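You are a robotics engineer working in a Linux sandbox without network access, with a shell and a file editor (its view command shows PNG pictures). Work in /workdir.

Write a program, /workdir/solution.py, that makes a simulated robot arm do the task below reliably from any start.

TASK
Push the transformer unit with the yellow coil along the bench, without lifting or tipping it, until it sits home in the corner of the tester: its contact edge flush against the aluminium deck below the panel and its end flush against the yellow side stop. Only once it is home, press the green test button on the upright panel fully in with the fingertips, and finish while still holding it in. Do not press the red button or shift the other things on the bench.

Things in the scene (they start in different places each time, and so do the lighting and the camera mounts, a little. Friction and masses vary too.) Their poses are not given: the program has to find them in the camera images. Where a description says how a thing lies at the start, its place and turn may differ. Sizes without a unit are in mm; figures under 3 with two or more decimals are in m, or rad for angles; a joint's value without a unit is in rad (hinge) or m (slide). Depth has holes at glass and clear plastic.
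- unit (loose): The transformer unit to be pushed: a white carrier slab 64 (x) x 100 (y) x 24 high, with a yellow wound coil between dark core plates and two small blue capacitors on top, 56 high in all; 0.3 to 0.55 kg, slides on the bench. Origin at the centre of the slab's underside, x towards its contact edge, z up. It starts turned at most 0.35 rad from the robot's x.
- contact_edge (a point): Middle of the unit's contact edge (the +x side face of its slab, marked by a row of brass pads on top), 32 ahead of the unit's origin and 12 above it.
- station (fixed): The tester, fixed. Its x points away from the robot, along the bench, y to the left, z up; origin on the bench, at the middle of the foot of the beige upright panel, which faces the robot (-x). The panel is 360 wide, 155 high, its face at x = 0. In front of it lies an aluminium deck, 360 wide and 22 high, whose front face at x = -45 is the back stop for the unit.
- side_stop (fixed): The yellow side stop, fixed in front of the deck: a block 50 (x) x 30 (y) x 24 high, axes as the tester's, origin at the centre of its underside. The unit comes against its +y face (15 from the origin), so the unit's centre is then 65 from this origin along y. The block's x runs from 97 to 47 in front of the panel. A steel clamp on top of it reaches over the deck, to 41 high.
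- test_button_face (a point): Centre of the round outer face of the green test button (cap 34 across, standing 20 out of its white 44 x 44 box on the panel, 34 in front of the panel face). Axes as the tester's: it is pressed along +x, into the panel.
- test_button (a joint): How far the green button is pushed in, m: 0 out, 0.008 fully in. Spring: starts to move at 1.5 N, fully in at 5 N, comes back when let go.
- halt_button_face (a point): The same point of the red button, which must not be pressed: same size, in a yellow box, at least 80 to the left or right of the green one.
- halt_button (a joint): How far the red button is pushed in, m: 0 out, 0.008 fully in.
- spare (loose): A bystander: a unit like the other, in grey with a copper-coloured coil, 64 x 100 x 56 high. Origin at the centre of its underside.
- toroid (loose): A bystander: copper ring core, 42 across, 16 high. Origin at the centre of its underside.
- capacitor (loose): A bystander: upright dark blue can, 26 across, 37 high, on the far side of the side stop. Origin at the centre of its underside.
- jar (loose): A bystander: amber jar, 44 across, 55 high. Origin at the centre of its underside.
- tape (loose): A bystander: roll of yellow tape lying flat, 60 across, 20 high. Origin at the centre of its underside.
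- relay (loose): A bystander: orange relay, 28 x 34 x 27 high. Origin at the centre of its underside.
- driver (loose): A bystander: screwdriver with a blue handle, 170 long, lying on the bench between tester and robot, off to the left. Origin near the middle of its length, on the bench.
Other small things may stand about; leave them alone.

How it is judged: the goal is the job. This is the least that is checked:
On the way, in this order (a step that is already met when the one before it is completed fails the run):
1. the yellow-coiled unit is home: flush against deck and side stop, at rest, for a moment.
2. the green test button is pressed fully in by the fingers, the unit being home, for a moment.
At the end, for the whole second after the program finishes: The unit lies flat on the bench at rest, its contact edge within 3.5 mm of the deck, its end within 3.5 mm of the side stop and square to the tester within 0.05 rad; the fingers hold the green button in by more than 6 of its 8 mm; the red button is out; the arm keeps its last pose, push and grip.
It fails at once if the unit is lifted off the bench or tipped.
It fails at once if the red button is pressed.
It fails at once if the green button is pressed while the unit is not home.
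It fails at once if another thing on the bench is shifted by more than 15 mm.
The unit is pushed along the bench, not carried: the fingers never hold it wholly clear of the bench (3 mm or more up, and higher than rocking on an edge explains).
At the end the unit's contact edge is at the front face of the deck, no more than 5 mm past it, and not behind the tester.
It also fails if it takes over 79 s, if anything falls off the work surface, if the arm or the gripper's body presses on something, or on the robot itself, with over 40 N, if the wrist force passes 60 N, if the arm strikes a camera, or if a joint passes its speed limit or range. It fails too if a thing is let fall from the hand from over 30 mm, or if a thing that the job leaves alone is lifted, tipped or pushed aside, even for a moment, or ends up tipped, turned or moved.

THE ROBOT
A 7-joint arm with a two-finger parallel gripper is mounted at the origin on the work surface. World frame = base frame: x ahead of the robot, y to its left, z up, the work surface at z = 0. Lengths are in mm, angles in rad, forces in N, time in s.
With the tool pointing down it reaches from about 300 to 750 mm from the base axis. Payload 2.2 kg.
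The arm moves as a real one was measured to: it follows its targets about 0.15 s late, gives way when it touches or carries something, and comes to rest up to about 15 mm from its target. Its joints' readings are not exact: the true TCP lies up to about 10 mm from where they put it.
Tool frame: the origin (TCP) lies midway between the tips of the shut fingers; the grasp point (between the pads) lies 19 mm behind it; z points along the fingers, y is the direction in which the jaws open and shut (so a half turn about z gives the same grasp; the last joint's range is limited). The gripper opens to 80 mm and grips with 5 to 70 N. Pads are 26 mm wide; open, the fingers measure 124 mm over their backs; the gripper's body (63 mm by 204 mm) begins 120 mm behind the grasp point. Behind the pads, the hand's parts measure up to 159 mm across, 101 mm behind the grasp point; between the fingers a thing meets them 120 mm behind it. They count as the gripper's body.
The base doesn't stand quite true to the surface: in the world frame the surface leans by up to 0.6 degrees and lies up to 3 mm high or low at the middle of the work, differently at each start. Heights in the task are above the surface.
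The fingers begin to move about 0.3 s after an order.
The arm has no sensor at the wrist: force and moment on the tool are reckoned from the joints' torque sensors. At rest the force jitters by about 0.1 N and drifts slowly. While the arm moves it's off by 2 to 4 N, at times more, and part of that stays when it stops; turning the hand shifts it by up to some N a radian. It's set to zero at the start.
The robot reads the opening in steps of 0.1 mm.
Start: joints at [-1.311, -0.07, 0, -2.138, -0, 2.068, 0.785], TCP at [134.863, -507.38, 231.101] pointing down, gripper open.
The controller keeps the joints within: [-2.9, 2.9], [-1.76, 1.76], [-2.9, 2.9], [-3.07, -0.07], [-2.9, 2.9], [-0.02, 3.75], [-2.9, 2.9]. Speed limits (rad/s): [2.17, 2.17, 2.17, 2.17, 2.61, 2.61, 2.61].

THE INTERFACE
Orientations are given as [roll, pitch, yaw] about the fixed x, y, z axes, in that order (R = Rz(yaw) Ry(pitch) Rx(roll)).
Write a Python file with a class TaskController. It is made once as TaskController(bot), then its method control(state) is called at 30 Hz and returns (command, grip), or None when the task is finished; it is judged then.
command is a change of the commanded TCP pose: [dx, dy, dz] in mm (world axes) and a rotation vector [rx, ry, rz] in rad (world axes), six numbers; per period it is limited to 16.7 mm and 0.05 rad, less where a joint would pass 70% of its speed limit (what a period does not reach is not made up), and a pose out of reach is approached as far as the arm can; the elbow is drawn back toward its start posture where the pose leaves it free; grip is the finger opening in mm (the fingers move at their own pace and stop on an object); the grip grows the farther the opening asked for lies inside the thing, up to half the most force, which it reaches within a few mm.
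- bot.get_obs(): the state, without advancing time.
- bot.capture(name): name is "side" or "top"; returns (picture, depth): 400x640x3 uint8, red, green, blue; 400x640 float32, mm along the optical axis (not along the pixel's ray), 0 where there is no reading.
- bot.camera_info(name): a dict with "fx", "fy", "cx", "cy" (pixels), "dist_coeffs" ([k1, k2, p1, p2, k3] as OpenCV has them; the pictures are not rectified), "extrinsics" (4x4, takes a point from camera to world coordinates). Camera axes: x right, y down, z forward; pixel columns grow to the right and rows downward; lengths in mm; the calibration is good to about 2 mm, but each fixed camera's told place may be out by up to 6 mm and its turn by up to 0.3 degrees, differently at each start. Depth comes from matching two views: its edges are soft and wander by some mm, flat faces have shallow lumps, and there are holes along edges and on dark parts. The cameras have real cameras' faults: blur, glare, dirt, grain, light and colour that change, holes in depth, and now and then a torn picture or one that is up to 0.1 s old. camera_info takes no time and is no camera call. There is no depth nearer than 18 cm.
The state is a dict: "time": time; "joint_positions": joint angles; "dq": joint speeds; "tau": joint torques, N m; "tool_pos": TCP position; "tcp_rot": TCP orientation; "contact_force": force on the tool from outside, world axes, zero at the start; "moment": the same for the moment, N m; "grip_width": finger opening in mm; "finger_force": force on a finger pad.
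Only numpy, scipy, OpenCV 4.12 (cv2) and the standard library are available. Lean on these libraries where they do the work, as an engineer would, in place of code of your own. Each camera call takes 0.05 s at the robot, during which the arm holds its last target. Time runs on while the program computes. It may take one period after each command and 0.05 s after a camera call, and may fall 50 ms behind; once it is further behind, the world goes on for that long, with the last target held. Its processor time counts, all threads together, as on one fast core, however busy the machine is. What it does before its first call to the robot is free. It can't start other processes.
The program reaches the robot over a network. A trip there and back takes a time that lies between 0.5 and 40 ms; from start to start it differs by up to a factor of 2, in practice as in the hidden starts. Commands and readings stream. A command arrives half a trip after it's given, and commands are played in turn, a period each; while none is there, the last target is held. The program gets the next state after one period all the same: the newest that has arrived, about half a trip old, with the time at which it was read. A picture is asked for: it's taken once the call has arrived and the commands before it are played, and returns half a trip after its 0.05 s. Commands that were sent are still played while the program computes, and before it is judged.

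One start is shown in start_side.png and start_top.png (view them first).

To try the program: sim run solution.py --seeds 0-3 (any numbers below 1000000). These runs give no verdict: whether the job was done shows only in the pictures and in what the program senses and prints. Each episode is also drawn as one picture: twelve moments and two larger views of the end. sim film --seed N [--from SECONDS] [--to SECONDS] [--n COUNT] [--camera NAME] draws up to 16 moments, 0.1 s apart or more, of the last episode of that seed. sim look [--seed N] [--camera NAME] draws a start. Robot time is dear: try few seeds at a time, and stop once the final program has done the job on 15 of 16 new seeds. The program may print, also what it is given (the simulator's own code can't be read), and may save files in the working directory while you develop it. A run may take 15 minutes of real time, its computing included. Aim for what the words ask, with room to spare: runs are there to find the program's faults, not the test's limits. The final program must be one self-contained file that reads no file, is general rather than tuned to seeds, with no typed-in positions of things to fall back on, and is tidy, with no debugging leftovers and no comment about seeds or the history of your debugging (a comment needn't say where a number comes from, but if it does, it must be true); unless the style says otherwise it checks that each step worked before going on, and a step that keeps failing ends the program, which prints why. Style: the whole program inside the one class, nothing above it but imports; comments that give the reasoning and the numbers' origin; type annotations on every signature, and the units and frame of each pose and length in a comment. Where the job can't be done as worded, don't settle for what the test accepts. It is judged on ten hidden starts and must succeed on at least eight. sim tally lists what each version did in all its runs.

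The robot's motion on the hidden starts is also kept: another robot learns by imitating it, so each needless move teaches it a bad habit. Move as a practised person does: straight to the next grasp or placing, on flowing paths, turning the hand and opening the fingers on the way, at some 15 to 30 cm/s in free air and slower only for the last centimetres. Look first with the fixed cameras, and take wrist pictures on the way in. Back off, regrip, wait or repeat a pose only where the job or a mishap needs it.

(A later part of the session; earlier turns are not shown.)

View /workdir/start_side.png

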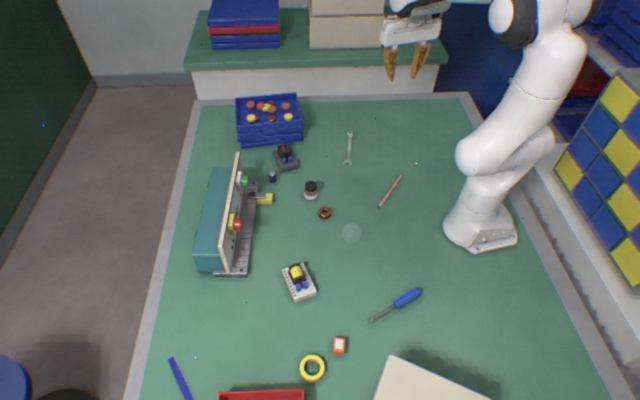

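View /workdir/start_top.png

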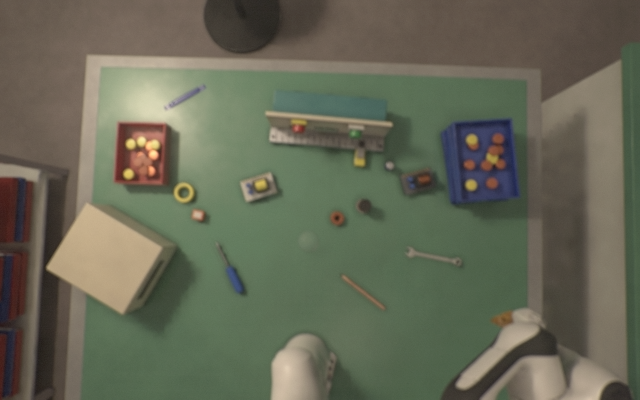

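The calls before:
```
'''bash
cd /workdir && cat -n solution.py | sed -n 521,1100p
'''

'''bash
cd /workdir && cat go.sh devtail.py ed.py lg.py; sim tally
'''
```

```text
   521	                if tuple(paths[i, -1, :2].round()) not in tried:
   522	                    tried.add(tuple(paths[i, -1, :2].round()))
   523	                    rest, more = self._plan_docking(paths[i, -1])
   524	                    if first[i] + rest < cost:
   525	                        cost = first[i] + rest
   526	                        strokes = [SimpleNamespace(stance=self.stances[costs[:, i].argmin()], path=paths[i],
   527	                                                   to_deck=False, to_stop=False), *more]
   528	        if not np.isfinite(cost):
   529	            raise self.Failure("no way to push the unit home without touching a bystander")
   530	        return strokes
   531	
   532	    def _plan_docking(self, unit: np.ndarray) -> tuple[float, list[SimpleNamespace]]:
   533	        """Cost and strokes from `unit`: straight into the corner, or to the deck and then along it."""
   534	        goals = [(-self.SHORT, y, 0) for y in (20, 28, 60, 85, 110, 135)]
   535	        paths = self._paths(unit, np.array(goals), (0, -0.1, 0.1, -0.22, 0.22, -0.36, 0.36), (0.6, 0.8, 1.0))
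   536	        if unit[0] > -self.SHORT - 6 and abs(unit[2]) < 0.2 and -6 < unit[1] < self.deck_end - 50:
   537	            paths = np.tile(unit, (1, paths.shape[1], 1))  # it is at the deck already
   538	        ends, which = np.unique(paths[:, -1, 1], return_inverse=True)
   539	        slides = np.linspace(np.outer(ends, [0, 1, 0]), 0, 20, axis=1)  # flush along the deck, to home
   540	        blocked = self._clearance(self.loose_map, self._outline(), slides).min(1) < self.GRAZE
   541	        # If a finger behind the unit would meet a bystander on the way, the shut fingers take over at its end.
   542	        room = self._hand_clearance(self.end_stance, slides + [0, self.STANDOFF, 0]).min(1)
   543	        regrip = np.where(blocked | (ends < 40), np.inf, ends + self.REGRIP_COST + self._risk(room))
   544	        best: tuple[float, list[SimpleNamespace]] = (np.inf, [])
   545	        for stance in self.stances:
   546	            if tuple(stance.back) != (-1, 1):  # only from this corner do the fingers push towards both stops
   547	                continue
   548	            # On the deck the hand's place is known, which is as good as 6 mm more room.
   549	            room = self._hand_clearance(stance, slides + self._swung(stance, np.zeros(3))) + 6
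   550	            stay = np.where(blocked, np.inf, 1.4 * np.abs(ends) + self._risk(room.min(1)))
   551	            change = regrip + self._risk(room[:, 0])
   552	            costs = self._stroke_costs(stance, paths) + np.minimum(stay, change)[which]
   553	            costs += 2 * abs(stance.contacts[0, 1])  # a finger in the middle of the side squares the unit best
   554	            i = int(costs.argmin())
   555	            if costs[i] < best[0]:
   556	                end = which[i]
   557	                strokes = [SimpleNamespace(stance=stance, path=paths[i], to_deck=True, to_stop=stay[end] <= change[end])]
   558	                if not strokes[0].to_stop:
   559	                    strokes.append(SimpleNamespace(stance=self.end_stance, path=self._lane(ends[end]),
   560	                                                   to_deck=False, to_stop=True))
   561	                best = (costs[i], strokes)
   562	        return best
   563	
   564	    def _swung(self, stance: SimpleNamespace, unit: np.ndarray) -> np.ndarray:
   565	        """Planar pose `unit`, turned to yaw SWING about the finger on its long side."""
   566	        pivot = stance.contacts[0]
   567	        return np.r_[unit[:2] + self._turn(pivot, unit[2]) - self._turn(pivot, self.SWING), self.SWING]
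   568	
   569	    def _lane(self, y: float) -> np.ndarray:
   570	        """Planar poses for sliding along the deck from `y` (mm), drifting into it to keep the unit flush."""
   571	        u = np.linspace(0, 1, 20)
   572	        return np.c_[12 * np.sqrt(u), y + (self.SHORT - y) * u, 0 * u]
   573	
   574	    @staticmethod
   575	    def _paths(start: np.ndarray, goals: np.ndarray, bows: Sequence[float], turned: Sequence[float]) -> np.ndarray:
   576	        """Parabolas of planar poses to each goal, [path, sample, pose].
   577	
   578	        `bows` bend them sideways by a share of their length; the turn is over by the share `turned`.
   579	        """
   580	        u = np.linspace(0, 1, 20)[:, None]
   581	        change = (goals - start)[:, None, :]
   582	        left = change[..., [1, 0]] * [-1, 1]
   583	        return np.concatenate([start + np.concatenate([change[..., :2] * u + left * bow * 2 * u * (1 - u),
   584	                                                       change[..., 2:] * np.minimum(u / share, 1)], axis=-1)
   585	                               for bow in bows for share in turned])
   586	
   587	    def _stroke_costs(self, stance: SimpleNamespace, paths: np.ndarray) -> np.ndarray:
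   588	        """Each path's length (mm), plus what it risks in slipping or in touching things."""
   589	        steps = np.diff(paths, axis=1)
   590	        lengths = np.linalg.norm(steps[..., :2], axis=-1).sum(1)
   591	        twists = np.concatenate([self._turn(steps[..., :2], -paths[:, 1:, 2] + steps[..., 2] / 2),
   592	                                 steps[..., 2:] * self.SUPPORT_RADIUS], axis=-1)
   593	        twists /= np.linalg.norm(twists, axis=-1, keepdims=True) + 1e-9
   594	        margin = np.where(lengths > 0, (twists @ stance.cone.T).min((1, 2)), 1.0)  # rad inside the cone
   595	        costs = np.full(len(paths), np.inf)
   596	        start = paths[0, 0]
   597	        landing = start + np.r_[self._turn(stance.back * self.STANDOFF, start[2]), 0]
   598	        landing_risk = self._risk(self._hand_clearance(stance, landing[None])[0])
   599	        keep = np.flatnonzero(margin > 0)
   600	        if not len(keep) or not np.isfinite(landing_risk):
   601	            return costs
   602	        paths = paths[keep]
   603	        outline = self._outline()
   604	        room = self._clearance(self.unit_map, outline, paths)
   605	        # Where the unit starts close to something, it is enough that it moves away.
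   606	        room += np.maximum(0, 20 - room[:, :1]) * np.linspace(1, -2, paths.shape[1]).clip(0)
   607	        room[lengths[keep] == 0] = 20
   608	        corners = paths[..., None, :2] + self._turn(outline[::7], paths[..., 2:])
   609	        in_deck = ((corners[..., 0] > self.HALF[0] + 1) & (corners[..., 1] < self.deck_end))[:, 3:].any((1, 2))
   610	        costs[keep] = (lengths[keep] + landing_risk + self._risk(room.min(1))
   611	                       + self._risk(self._hand_clearance(stance, paths).min(1))
   612	                       + 250 * np.exp(-margin[keep] / 0.07) + np.where(in_deck & (lengths[keep] > 0), np.inf, 0))
   613	        return costs
   614	
   615	    @staticmethod
   616	    def _risk(clearance: Any) -> np.ndarray:
   617	        """Cost (mm of pushing) of passing something at this clearance (mm); the arm errs by some 5 mm."""
   618	        return np.where(clearance > 1, 800 * np.exp(-np.maximum(clearance, 0) / 6.5), np.inf)
   619	
   620	    def _outline(self) -> np.ndarray:
   621	        """28 points round the slab, every 7th a corner (unit frame, mm)."""
   622	        corners = self.HALF * [[1, 1], [-1, 1], [-1, -1], [1, -1], [1, 1]]
   623	        return np.vstack([np.linspace(a, b, 7, endpoint=False) for a, b in zip(corners, corners[1:])])
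   624	
   625	    def _hand_clearance(self, stance: SimpleNamespace, poses: np.ndarray) -> np.ndarray:
   626	        return np.min([self._clearance(layer, points, poses) for layer, points in zip(self.maps, stance.hull)], axis=0)
   627	
   628	    def _clearance(self, distances: np.ndarray, points: np.ndarray, poses: np.ndarray) -> np.ndarray:
   629	        """Least distance (mm) from `points` (unit frame) to an obstacle, for each planar pose of the unit."""
   630	        i, j = self._cells(poses[..., None, :2] + self._turn(points, poses[..., 2:]))
   631	        return distances[i, j].min(-1)
   632	
   633	    def _cells(self, places: np.ndarray) -> tuple[np.ndarray, np.ndarray]:
   634	        cells = ((places - self.MAP_ORIGIN) / self.CELL + 0.5).astype(np.int32)
   635	        return cells[..., 0].clip(0, self.MAP_SHAPE[0] - 1), cells[..., 1].clip(0, self.MAP_SHAPE[1] - 1)
   636	
   637	    # ------------------------------------------------------------------ seeing
   638	
   639	    def _make_view(self, name: str) -> SimpleNamespace:
   640	        info = self.bot.camera_info(name)
   641	        matrix = np.array([[info["fx"], 0, info["cx"]], [0, info["fy"], info["cy"]], [0, 0, 1]])
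   642	        distortion = np.array(info["dist_coeffs"], float)
   643	        x, y = cv2.initInverseRectificationMap(matrix, distortion, None, np.eye(3), (640, 400), cv2.CV_32FC1)
   644	        # pose: camera to world at first; _survey makes it camera to home.
   645	        return SimpleNamespace(name=name, matrix=matrix, distortion=distortion, pose=np.array(info["extrinsics"]),
   646	                               rays=np.dstack([x, y, np.ones_like(x)]))
   647	
   648	    def _shoot(self, view: SimpleNamespace, count: int) -> None:
   649	        """Take pictures; the median of three removes a torn one and some of the noise."""
   650	        for name, frames in zip(("picture", "depth"), zip(*(self.bot.capture(view.name) for _ in range(count)))):
   651	            middle = frames[0]
   652	            if count == 3:
   653	                a, b, c = frames
   654	                middle = np.maximum(np.minimum(a, b), np.minimum(np.maximum(a, b), c))
   655	            setattr(view, name, middle.astype(np.float32))
   656	
   657	    def _cloud(self, view: SimpleNamespace) -> np.ndarray:
   658	        """Each pixel's point (mm) in the frame of view.pose; a hole gives the camera's own place."""
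   659	        return cv2.transform(view.rays * view.depth[..., None], view.pose[:3])
   660	
   661	    def _project(self, view: SimpleNamespace, points: np.ndarray) -> np.ndarray:
   662	        local = self._apply(np.linalg.inv(view.pose), points.reshape(-1, 3))
   663	        pixels, _ = cv2.projectPoints(local, np.zeros(3), np.zeros(3), view.matrix, view.distortion)
   664	        return pixels.reshape(*points.shape[:-1], 2)
   665	
   666	    def _survey(self) -> np.ndarray:
   667	        """Find bench, tester, stop, button and bystanders; return the unit's planar pose.
   668	
   669	        Each camera is tied to the home frame through what it sees itself, so the errors of the
   670	        mounts drop out of all distances on the bench.
   671	        """
   672	        top = self.views[0]
   673	        for view in self.views:
   674	            self._shoot(view, 3)
   675	        planes = np.array([self._level(view) for view in self.views])
   676	        rough = self._rough_tester(top)
   677	        testers = np.array([self._refer_to_tester(view, rough) for view in self.views])
   678	        x, y, z = cv2.split(self._cloud(top))
   679	        block = (np.abs(x + 80) < 18) & (np.abs(y) < 185) & (z > 14) & (z < 36) & self._yellow(top.picture)
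   680	        if block.sum() < 8:
   681	            raise self.Failure("the side stop was not found")
   682	        homes = []
   683	        for view, tester in zip(self.views, testers):
   684	            stop, quality, _ = self._fit(view, self.STOP, (-72, np.median(y[block]), 0),
   685	                                         (-25, 20, -15, 15, 0, 24), turns=False)
   686	            if quality < 0.5:
   687	                raise self.Failure(f"the side stop is not clear in the {view.name} picture")
   688	            # The yellow block tells x and y more sharply than the grey deck does.
   689	            home = stop + (-5, 65, 0)
   690	            view.pose = np.linalg.inv(self._matrix(home)) @ view.pose
   691	            homes.append([*(tester[:2] + self._turn(home[:2], tester[2])), tester[2], home[1]])
   692	        *home, shift = np.mean(homes, axis=0)
   693	        self.deck_end = 180 - shift  # mm, y of the tester's left end
   694	        self.tester_yaw = home[2]  # world
   695	        # The bench is within 3 mm of z = 0, and a camera only within 6: believe them by half.
   696	        self.world_from_home = self._bench_matrix(planes.mean(0) * [0.9, 0.9, 0.5]) @ self._matrix(home)
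   697	        self.home_from_world = np.linalg.inv(self.world_from_home)
   698	        self.button = self._find_button()  # mm, (y, z) of the green cap's axis
   699	        unit = self._find_unit(again=False)
   700	        self._map_obstacles(unit)
   701	        return unit
   702	
   703	    def _level(self, view: SimpleNamespace) -> np.ndarray:
   704	        """Fit the bench (slope x, slope y, height mm; world) and make it the view's z = 0."""
   705	        points = self._cloud(view)[::3, ::3].reshape(-1, 3).astype(float)
   706	        points = points[(np.abs(points - [525, 0, 0]) < [275, 400, 25]).all(1)]
   707	        if len(points) < 500:
   708	            raise self.Failure(f"the {view.name} camera does not see the bench")
   709	        terms = np.c_[points[:, :2] - [550, 0], np.ones(len(points))]
   710	        plane = np.array([0, 0, np.median(points[:, 2])])
   711	        for band in (10, 6, 5):
   712	            near = np.abs(terms @ plane - points[:, 2]) < band
   713	            plane = np.linalg.lstsq(terms[near], points[near, 2], rcond=None)[0]
   714	        view.pose = np.linalg.inv(self._bench_matrix(plane)) @ view.pose
   715	        return plane
   716	
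   717	    @staticmethod
   718	    def _bench_matrix(plane: np.ndarray) -> np.ndarray:
   719	        matrix = np.eye(4)
   720	        matrix[:3, :3] = Rotation.from_rotvec([plane[1], -plane[0], 0]).as_matrix()
   721	        matrix[:3, 3] = [550, 0, plane[2]] - matrix[:3, :3] @ [550, 0, 0]
   722	        return matrix
   723	
   724	    def _rough_tester(self, view: SimpleNamespace) -> np.ndarray:
   725	        """The tester's planar pose (levelled world), from the only thin 360 mm ridge about 155 mm high."""
   726	        points = self._cloud(view)
   727	        ridge = (np.abs(points[..., 2] - 152) < 22) & (points[..., 0] > 300)
   728	        count, labels = cv2.connectedComponents(cv2.morphologyEx(ridge.astype(np.uint8), cv2.MORPH_CLOSE,
   729	                                                                 np.ones((5, 5))))
   730	        points, labels = points[ridge][:, :2], labels[ridge]
   731	        best, least = None, 60.0
   732	        for label in range(1, count):
   733	            part = points[labels == label]
   734	            if len(part) < 150:
   735	                continue
   736	            dx, dy = cv2.fitLine(part, cv2.DIST_HUBER, 0, 0.01, 0.01).ravel()[:2]
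   737	            yaw = np.arctan2(-dx * np.sign(dy), abs(dy))
   738	            local = self._turn(part, -yaw)
   739	            low, high = np.percentile(local, [1, 99], axis=0)
< truncated lines 220-281 >
...about 5
   802	        for label in range(1, count):
   803	            if stats[label, cv2.CC_STAT_AREA] < 20:
   804	                continue
   805	            centre = points[labels == label].mean(0)[:2]
   806	            column, row = centres[label].astype(int)
   807	            near = points[max(row - 30, 0):row + 30, max(column - 30, 0):column + 30].reshape(-1, 3)
   808	            near = near[(np.linalg.norm(near[:, :2] - centre, axis=1) < 70) & (near[:, 2] < 80)]
   809	            for yaw in np.arange(-1.5, 1.55, 0.1):
   810	                origin = centre + self._turn(np.array([0, 10]), yaw)  # the coil sits off the slab's centre
   811	                x, y = self._turn(near[:, :2] - origin, -yaw).T
   812	                height = np.zeros(len(near))
   813	                for x0, x1, y0, y1, _, z1 in self.UNIT:
   814	                    height[(x > x0) & (x < x1) & (y > y0) & (y < y1)] = z1
   815	                height[(near[:, 0] > self.HALF[0]) & (near[:, 1] < self.deck_end)] = 22  # the deck
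   816	                misfit = np.minimum(np.abs(height - near[:, 2]), 20).mean()
   817	                if misfit < least:
   818	                    best, least = np.r_[origin, yaw], misfit
   819	        return None if best is None else self._fit_unit(best)
   820	
   821	    def _see_unit(self, expected: np.ndarray) -> Optional[np.ndarray]:
   822	        """The unit's planar pose if it is near `expected` and not hidden by the arm, else None."""
   823	        for view in self.views:
   824	            self._shoot(view, 1)
   825	        return self._fit_unit(expected)
   826	
   827	    def _fit_unit(self, rough: np.ndarray) -> Optional[np.ndarray]:
   828	        """Both cameras' fits of the unit, weighted by what each can tell."""
   829	        information, weighted = np.zeros((3, 3)), np.zeros(3)
   830	        for view in self.views:
   831	            pose, quality, weight = self._fit(view, self.UNIT, rough, (-32, 32, -50, 50, 0, 50),
   832	                                              backdrop=self._fixtures(), ceiling=68)
   833	            # The drawing's colours are free, so make sure that it has settled on the coil: yellow and high.
   834	            coil = np.array(list(itertools.product((-6, 0, 6), (-18, -11, -4), (54,))))  # unit frame
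   835	            columns, rows = self._project(view, self._apply(self._matrix(pose), coil)).round().astype(int).T
   836	            at = rows.clip(0, 399)[None], columns.clip(0, 639)[None]
   837	            heights = self._apply(view.pose, view.rays[at] * view.depth[at][..., None])[..., 2]
   838	            if quality > 0.65 and np.mean(self._yellow(view.picture[at]) & (np.abs(heights - 54) < 16)) > 0.4:
   839	                information += weight
   840	                weighted += weight @ pose
   841	        return np.linalg.solve(information, weighted) if information.any() else None
   842	
   843	    def _fixtures(self) -> np.ndarray:
   844	        """Boxes of the deck and the side stop."""
   845	        deck = np.add(self.TESTER[0], np.repeat([self.PANEL_X, self.deck_end - 180, 0], 2))
   846	        return np.vstack([deck, np.add(self.STOP[1:], np.repeat([5, -65, 0], 2))])
   847	
   848	    def _fit(self, view: SimpleNamespace, boxes: Sequence, rough: Sequence[float], region: Sequence[float],
   849	             backdrop: Sequence = (), turns: bool = True, ceiling: float = np.inf,
   850	             rounds: int = 8) -> tuple[np.ndarray, float, np.ndarray]:
   851	        """Refine a planar pose by drawing the boxes and matching the drawing to the picture.
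   852	
   853	        Only pixels round the box `region` count, and none on things higher than `ceiling` (mm).
   854	        Each face's colour is solved for, so the lighting does not matter. Returns the pose, the
   855	        share of the picture's variance explained, and the pose's information matrix.
   856	        """
   857	        pose = np.array(rough, float)
   858	        size = np.hypot(region[1] - region[0], region[3] - region[2]) / 2
   859	        steps = np.diag([1.5, 1.5, 1.5 / size])[:3 if turns else 2]  # about half a pixel each
   860	        faces = 1 + 5 * (len(backdrop) + len(boxes))
   861	        hidden = np.zeros(view.depth.shape, np.uint8)
   862	        shade = np.ones(view.depth.shape, np.float32)
   863	        if np.isfinite(ceiling):
   864	            height = view.depth * (view.rays @ view.pose[2, :3].astype(np.float32)) + view.pose[2, 3]
   865	            hidden = cv2.dilate(((height > ceiling) & (view.depth > 0)).astype(np.uint8), np.ones((7, 7)))
   866	        for _ in range(rounds):
   867	            outline = self._project(view, self._apply(self._matrix(pose), self._corners([region])[0]))
   868	            low = np.maximum(outline.min(0).astype(int) - 7, 0)
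   869	            high = np.minimum(outline.max(0).astype(int) + 8, [640, 400])
   870	            (width, rows), window = high - low, np.s_[low[1]:high[1], low[0]:high[0]]
   871	            if min(width, rows) < 10:
   872	                return pose, 0.0, np.zeros((3, 3))
   873	            mask = np.zeros((rows, width), np.uint8)
   874	            cv2.fillConvexPoly(mask, cv2.convexHull(np.round(outline - low).astype(np.int32)), 1)
   875	            whole = cv2.dilate(mask, np.ones((9, 9))) > 0
   876	            mask = whole & (hidden[window] == 0)
   877	            if mask.sum() < 0.3 * whole.sum():
   878	                return pose, 0.0, np.zeros((3, 3))
   879	            seen = view.picture[window][mask]
   880	
   881	            def draw(at: np.ndarray) -> np.ndarray:
   882	                return self._draw(view, [(backdrop, np.zeros(3)), (boxes, at)], low, high)
   883	
   884	            def paint(labels: np.ndarray) -> np.ndarray:
   885	                small = cv2.resize(colours[labels], (width, rows), interpolation=cv2.INTER_AREA)
   886	                return cv2.GaussianBlur(small, (0, 0), 1.1)[mask]
   887	
   888	            labels = draw(pose)
   889	            pixel = np.arange(4 * rows)[:, None] // 4 * width + np.arange(4 * width) // 4
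   890	            cover = np.bincount((pixel * faces + labels).ravel(), minlength=rows * width * faces) / 16
   891	            cover = cv2.GaussianBlur(cover.astype(np.float32).reshape(rows, width, faces), (0, 0), 1.1)[mask]
   892	            cover *= shade[window][mask][:, None]
   893	            solver = np.linalg.solve(cover.T @ cover + np.eye(faces), cover.T)
   894	            colours = (seen.mean(0) + solver @ (seen - shade[window][mask][:, None] * seen.mean(0))).astype(np.float32)
   895	            # A shadow only scales the bench's colour, so differences along that colour count little.
   896	            bench = colours[0] / np.linalg.norm(colours[0])
   897	            metric = np.eye(3) - 0.65 * np.outer(bench, bench)
   898	            model = paint(labels)
   899	
   900	            def light_in(image: np.ndarray) -> np.ndarray:
   901	                """The slowly varying factor that brings the drawing nearest to `image`."""
   902	                sums = np.zeros((rows, width, 2), np.float32)
   903	                sums[mask] = np.c_[(image * model).sum(1), (model * model).sum(1)]
   904	                sums = cv2.GaussianBlur(sums, (0, 0), 2.5)[mask]
   905	                return sums[:, :1] / (sums[:, 1:] + 1e-6)
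   906	
   907	            light = light_in(seen)
   908	            shade[window][mask] = light[:, 0].clip(0.2, 3)
   909	            residual = (seen - light * model) @ metric
   910	            slopes = []
   911	            for step in steps:
   912	                slope = light * (paint(draw(pose + step)) - paint(draw(pose - step))) / 2
   913	                # What a change of colours or of light could mimic says nothing about the pose.
   914	                slope -= cover @ (solver @ slope)
   915	                slopes.append((slope - light_in(slope) * model) @ metric)
   916	            slopes = np.stack(slopes, -1)
   917	            error = np.linalg.norm(residual, axis=1)
   918	            scale = np.median(error) + 0.1
   919	            robust = (slopes / (1 + (error / (3 * scale)) ** 2)[:, None, None]).reshape(-1, len(steps))
   920	            normal = robust.T @ slopes.reshape(-1, len(steps)) + 1e-3 * np.eye(len(steps))
   921	            change = np.linalg.solve(normal, robust.T @ residual.ravel())
   922	            pose += np.clip(change, -2, 2) @ steps
   923	            if np.abs(change).max() < 0.08:
   924	                break
   925	        quality = 1 - (error ** 2).sum() / (((seen - seen.mean(0)) @ metric) ** 2).sum()
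   926	        per_step = np.linalg.pinv(steps)
   927	        return pose, quality, per_step @ normal @ per_step.T / scale ** 2
   928	
   929	    def _draw(self, view: SimpleNamespace, things: list[tuple[Sequence, np.ndarray]], low: np.ndarray,
   930	              high: np.ndarray) -> np.ndarray:
   931	        """Face numbers (0: bench) of (boxes, planar pose) pairs between two pixels, at 4 x 4 samples a pixel."""
   932	        labels = np.zeros(4 * (high - low)[::-1], np.uint8)
   933	        faces = ((0, -1, [0, 1, 3, 2]), (0, 1, [4, 6, 7, 5]), (1, -1, [0, 4, 5, 1]), (1, 1, [2, 3, 7, 6]),
   934	                 (2, 1, [1, 5, 7, 3]))  # (axis, sense of the normal, corners)
   935	        label = 0
   936	        for boxes, pose in things:
   937	            if not len(boxes):
   938	                continue
   939	            corners, matrix = self._corners(boxes), self._matrix(pose)
   940	            eye = self._apply(np.linalg.inv(matrix), view.pose[:3, 3])
   941	            pixels = self._project(view, self._apply(matrix, corners))
   942	            pixels = np.round(((pixels - low + 0.5) * 4 - 0.5) * 16).astype(np.int32)
   943	            for box, outline in zip(corners, pixels):
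   944	                for axis, sense, face in faces:
   945	                    label += 1
   946	                    if sense * (eye[axis] - box[face[0], axis]) > 0:
   947	                        cv2.fillConvexPoly(labels, outline[face], label, cv2.LINE_8, 4)
   948	        return labels
   949	
   950	    def _map_obstacles(self, unit: np.ndarray) -> None:
   951	        """Distance maps (mm) of everything on the bench but the unit, from the top camera."""
   952	        top = self.views[0]
   953	        points = self._cloud(top)
   954	        holes = top.depth == 0
   955	        # Depth is lumpy by some 2 mm, so a low thing counts only if its colour is not the bench's too.
   956	        chroma = cv2.GaussianBlur(top.picture, (0, 0), 0.8) + 10
   957	        chroma = (255 * chroma / chroma.sum(-1, keepdims=True)).astype(np.uint8)
   958	        foreign = cv2.absdiff(chroma, cv2.medianBlur(chroma, 61)).max(-1) > 9
   959	        solid = ~holes & ((points[..., 2] > 11) | (points[..., 2] > 4.5) & foreign)
   960	        # Clear things leave wide holes in the depth; they are taken as 30 mm high.
   961	        glass = cv2.morphologyEx(holes.astype(np.uint8), cv2.MORPH_OPEN, np.ones((5, 5))) > 0
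   962	        rays = top.rays[glass] @ top.pose[:3, :3].T
   963	        points[glass] = top.pose[:3, 3] + rays * (5 - top.pose[2, 3]) / rays[:, 2:]
   964	        points[glass, 2] = 30
   965	        points = points[solid | glass]
   966	        # The unit and the tester are left out, with their blurred edges; the tester is drawn in exactly.
   967	        on_unit = (np.abs(self._turn(points[:, :2] - unit[:2], -unit[2])) < self.HALF + 11).all(1)
   968	        on_tester = (np.abs(points[:, :2] - [100, self.deck_end - 180]) < [79, 196]).all(1)
   969	        on_stop = (np.abs(points[:, :2] - [5, -65]) < [34, 26]).all(1)
   970	        points = points[~(on_unit | on_tester | on_stop)]
   971	        heights = np.zeros(self.MAP_SHAPE, np.float32)
   972	        np.maximum.at(heights, self._cells(points[:, :2]), points[:, 2])
   973	        heights = cv2.morphologyEx(heights, cv2.MORPH_CLOSE, np.ones((3, 3)))
   974	        _, labels, stats, _ = cv2.connectedComponentsWithStats((heights > 0).astype(np.uint8))
   975	        heights[stats[labels, cv2.CC_STAT_AREA] * self.CELL ** 2 < 130] = 0  # specks of noise
   976	
   977	        def with_boxes(boxes: Sequence) -> np.ndarray:
   978	            drawn = heights.copy()
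   979	            for x0, x1, y0, y1, _, z1 in boxes:
   980	                (i0, i1), (j0, j1) = self._cells(np.array([[x0, y0], [x1, y1]]))
   981	                drawn[i0:i1 + 1, j0:j1 + 1] = np.maximum(drawn[i0:i1 + 1, j0:j1 + 1], z1)
   982	            return drawn
   983	
   984	        def distances(blocked: np.ndarray) -> np.ndarray:
   985	            outside, inside = (cv2.distanceTransform(side.astype(np.uint8), cv2.DIST_L2, 5)
   986	                               for side in (~blocked, blocked))
   987	            return self.CELL * (np.minimum(outside, 100) - inside)
   988	
   989	        stop = self._fixtures()[1:]
   990	        # Tester's frame, wherever the buttons are along the panel. The gripper's body passes over the caps.
   991	        buttons = [(-34, 0, -150, 150, 0, 139), (-14, 0, -150, 150, 0, 155)]
   992	        tester = np.add([*self.TESTER, *buttons], np.repeat([self.PANEL_X, self.deck_end - 180, 0], 2))
   993	        everything = with_boxes([*stop, *tester])
   994	        self.maps = [distances(everything > layer) for layer in self.LAYERS]  # for the hand
   995	        self.loose_map = distances(heights > self.LAYERS[0])
   996	        # The unit may graze the deck's face, but must not catch on the tester's end or the stop's front.
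   997	        end = (self.HALF[0], self.PANEL_X + 95, self.deck_end - 4, self.deck_end, 0, 22)
   998	        self.unit_map = distances(with_boxes([*stop, end]) > self.LAYERS[0])
   999	
  1000	    # ------------------------------------------------------------------ geometry
  1001	
  1002	    @staticmethod
  1003	    def _turn(points: np.ndarray, angle: Any) -> np.ndarray:
  1004	        """Points (..., 2) turned about z by `angle`, which broadcasts."""
  1005	        c, s = np.cos(angle), np.sin(angle)
  1006	        return np.stack([c * points[..., 0] - s * points[..., 1], s * points[..., 0] + c * points[..., 1]], axis=-1)
  1007	
  1008	    @staticmethod
  1009	    def _matrix(pose: Sequence[float]) -> np.ndarray:
  1010	        """The 4 x 4 matrix of a planar pose."""
  1011	        c, s = np.cos(pose[2]), np.sin(pose[2])
  1012	        return np.array([[c, -s, 0, pose[0]], [s, c, 0, pose[1]], [0, 0, 1, 0], [0, 0, 0, 1]])
  1013	
  1014	    @staticmethod
  1015	    def _apply(matrix: np.ndarray, points: np.ndarray) -> np.ndarray:
  1016	        return points @ matrix[:3, :3].T + matrix[:3, 3]
  1017	
  1018	    @staticmethod
  1019	    def _corners(boxes: Sequence) -> np.ndarray:
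  1020	        """[box, corner, xyz]; corner 4i + 2j + k lies at (x_i, y_j, z_k)."""
  1021	        return np.array(boxes, float).reshape(-1, 3, 2)[:, np.arange(3), list(itertools.product((0, 1), repeat=3))]
```

```text
cat solution.py devtail.py > dev.py; sim run dev.py --seeds $1 > o.txt; python3 - <<'P'
import re,os
t=open('o.txt').read()
for blk in re.split(r'(?m)^(?=seed \d+:)',t):
    m=re.match(r'seed (\d+):.*?(/workdir/data/r\d+.pkl)',blk,re.S)
    if m: os.rename(m[2],f'data/run{m[1]}.pkl')
print(re.sub(r' */workdir/data/r\d+.pkl\n','',t))
P


import pickle, time as _t
np.set_printoptions(precision=3,suppress=True,linewidth=200)
_Base=TaskController
class TaskController(_Base):
    TOUCH=False
    def __init__(s,bot):
        super().__init__(bot); s.log=[]; s.pics=[]; s.n=0
    fits=[]
    def _fit(s,v,*a,**k):
        r=super()._fit(v,*a,**k); s.fits.append('%s %s %.2f'%(v.name,r[0],r[1])); return r
    def say(s,*a): print('%.2f'%s.state['time'],*a)
    def _plan(s,u):
        s.u0=getattr(s,'u0',u); st=super()._plan(u); s.say('unit',u,'btn',s.button,[(k.stance.back,round(k.stance.opening),k.path[-1],bool(k.to_stop)) for k in st]); return st
    def _bear(s,reach,force,swing=0.,settle=.15):
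        
        yield from super()._bear(reach,force,swing,settle); s.say(' ->',s._hand(),s.force)
        if s.TOUCH and s.ref[2]<50 and reach[1]>0: s._see_unit(np.zeros(3))
    def _ease_off(s,b):
        yield from super()._ease_off(b); s.say('eased',s._hand(),s.force,'offset',s.offset)
    def _fit_unit(s,r):
        t=_t.process_time(); u=super()._fit_unit(r); s.say('fit',u,s.fits[-2:])
        s.pics.append({v.name:(v.picture.astype(np.uint8),v.depth.astype(np.float16),v.pose.copy()) for v in s.views}); return u
    def _job(s):
        yield from super()._job()
        s._rebase(np.zeros(2)); yield from s._ease_off(np.array([-1.,0]))
        a=s.ref.copy(); a[0]-=60; b=a.copy(); b[:3]=(-200,-250,220); b[4:]=0
        p=s._rounded([s.ref,a,b],[(30,30)])
        yield from s._follow(p,np.full(len(p),300.),lambda:None)
        s.say('TRUTH'); s._find_unit()
        if not s.TOUCH: return
        h=s._hand_at(s.stances[6],np.array([[-150,120,0.]]))[0]; h[:2]=s.u0[:2]; h[2]=28; h[3]+=s._half_turns(h[None]); s.grip=30
        a=h.copy(); a[2]=200 if h[0]>-10 else 120
        p=s._rounded([s.ref,a,h],[(60,60)]); yield from s._follow(p,np.full(len(p),250.),lambda:None)
        for i in range(70):
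            h=h.copy(); h[2]-=.7; yield s._servo(h)
            if i<12: s.force_zero+=.25*s.force
            elif s.force[2]<-3: break
        s.say('ZERR %.1f'%(s._hand()[2]+s.offset[2]-2.3))
    def control(s,st):
        r=super().control(st)
        if hasattr(s,'ref'): s.log.append(np.r_[st['time'],s.ref,s._hand(),s.force,s.trim,st['joint_positions'],st['grip_width']])
        if r is None:
            if s.log:
                q=np.array(s.log)[:,19:26]; print('q min',q.min(0),'max',q.max(0))
            fn='/workdir/data/r%d.pkl'%_t.time_ns(); print(fn)
            pickle.dump(dict(log=np.array(s.log),pics=s.pics,info={v.name:s.bot.camera_info(v.name) for v in s.views},deck_end=s.deck_end),open(fn,'wb'))
        return r
s=open('/workdir/solution.py').read()
def rep(a,b):
    global s
    assert s.count(a)==1,(s.count(a),a); s=s.replace(a,b)
def between(a,b,new):
    global s
    i=s.index(a); j=s.index(b,i); s=s[:i]+new+s[j:]
def save(): open('/workdir/solution.py','w').write(s)
import pickle,sys,numpy as np
np.set_printoptions(precision=1,suppress=True,linewidth=200)
L=pickle.load(open(f'data/run{sys.argv[1]}.pkl','rb'))['log']; a,b,k=float(sys.argv[2]),float(sys.argv[3]),int(sys.argv[4])
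for l in L[(L[:,0]>a)&(L[:,0]<b)][::k]:
    due=np.array([np.interp(l[0]-.19,L[:,0],L[:,i]) for i in (1,2,3)])
    print('%.2f'%l[0],'hand',l[7:10],'err',l[7:10]-due,'f',l[10:13],'trim',l[13:16],l[16:19]*100,'g%.0f'%l[26])
version 1, grab.py: 8 runs, on seeds 0-7; peak wrist force 0 N, highest fall 0 mm, largest shift of a thing to be left alone 0 mm
version 2, grab.py: 24 runs, on seeds 8-31; peak wrist force 0 N, highest fall 0 mm, largest shift of a thing to be left alone 0 mm
version 3, exp1.py: 1 runs, on seeds 10; peak wrist force 18 N, highest fall 0 mm, largest shift of a thing to be left alone 0 mm
version 4, dev.py: 1 runs, on seeds 3; peak wrist force 12 N, highest fall 0 mm, largest shift of a thing to be left alone 0 mm
version 5, dev.py: 3 runs, on seeds 6,11,14; peak wrist force 16 N, highest fall 5 mm, largest shift of a thing to be left alone 0 mm
version 6, dev.py: 4 runs, on seeds 2,11,19,27; peak wrist force 22 N, highest fall 0 mm, largest shift of a thing to be left alone 0 mm
version 7, dev.py: 6 runs, on seeds 0,5,8,15,23,30; peak wrist force 19 N, highest fall 0 mm, largest shift of a thing to be left alone 0 mm
version 8, dev.py: 6 runs, on seeds 0,5,9,12,23,25; peak wrist force 15 N, highest fall 0 mm, largest shift of a thing to be left alone 0 mm
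The program as it stands hasn't run.
```

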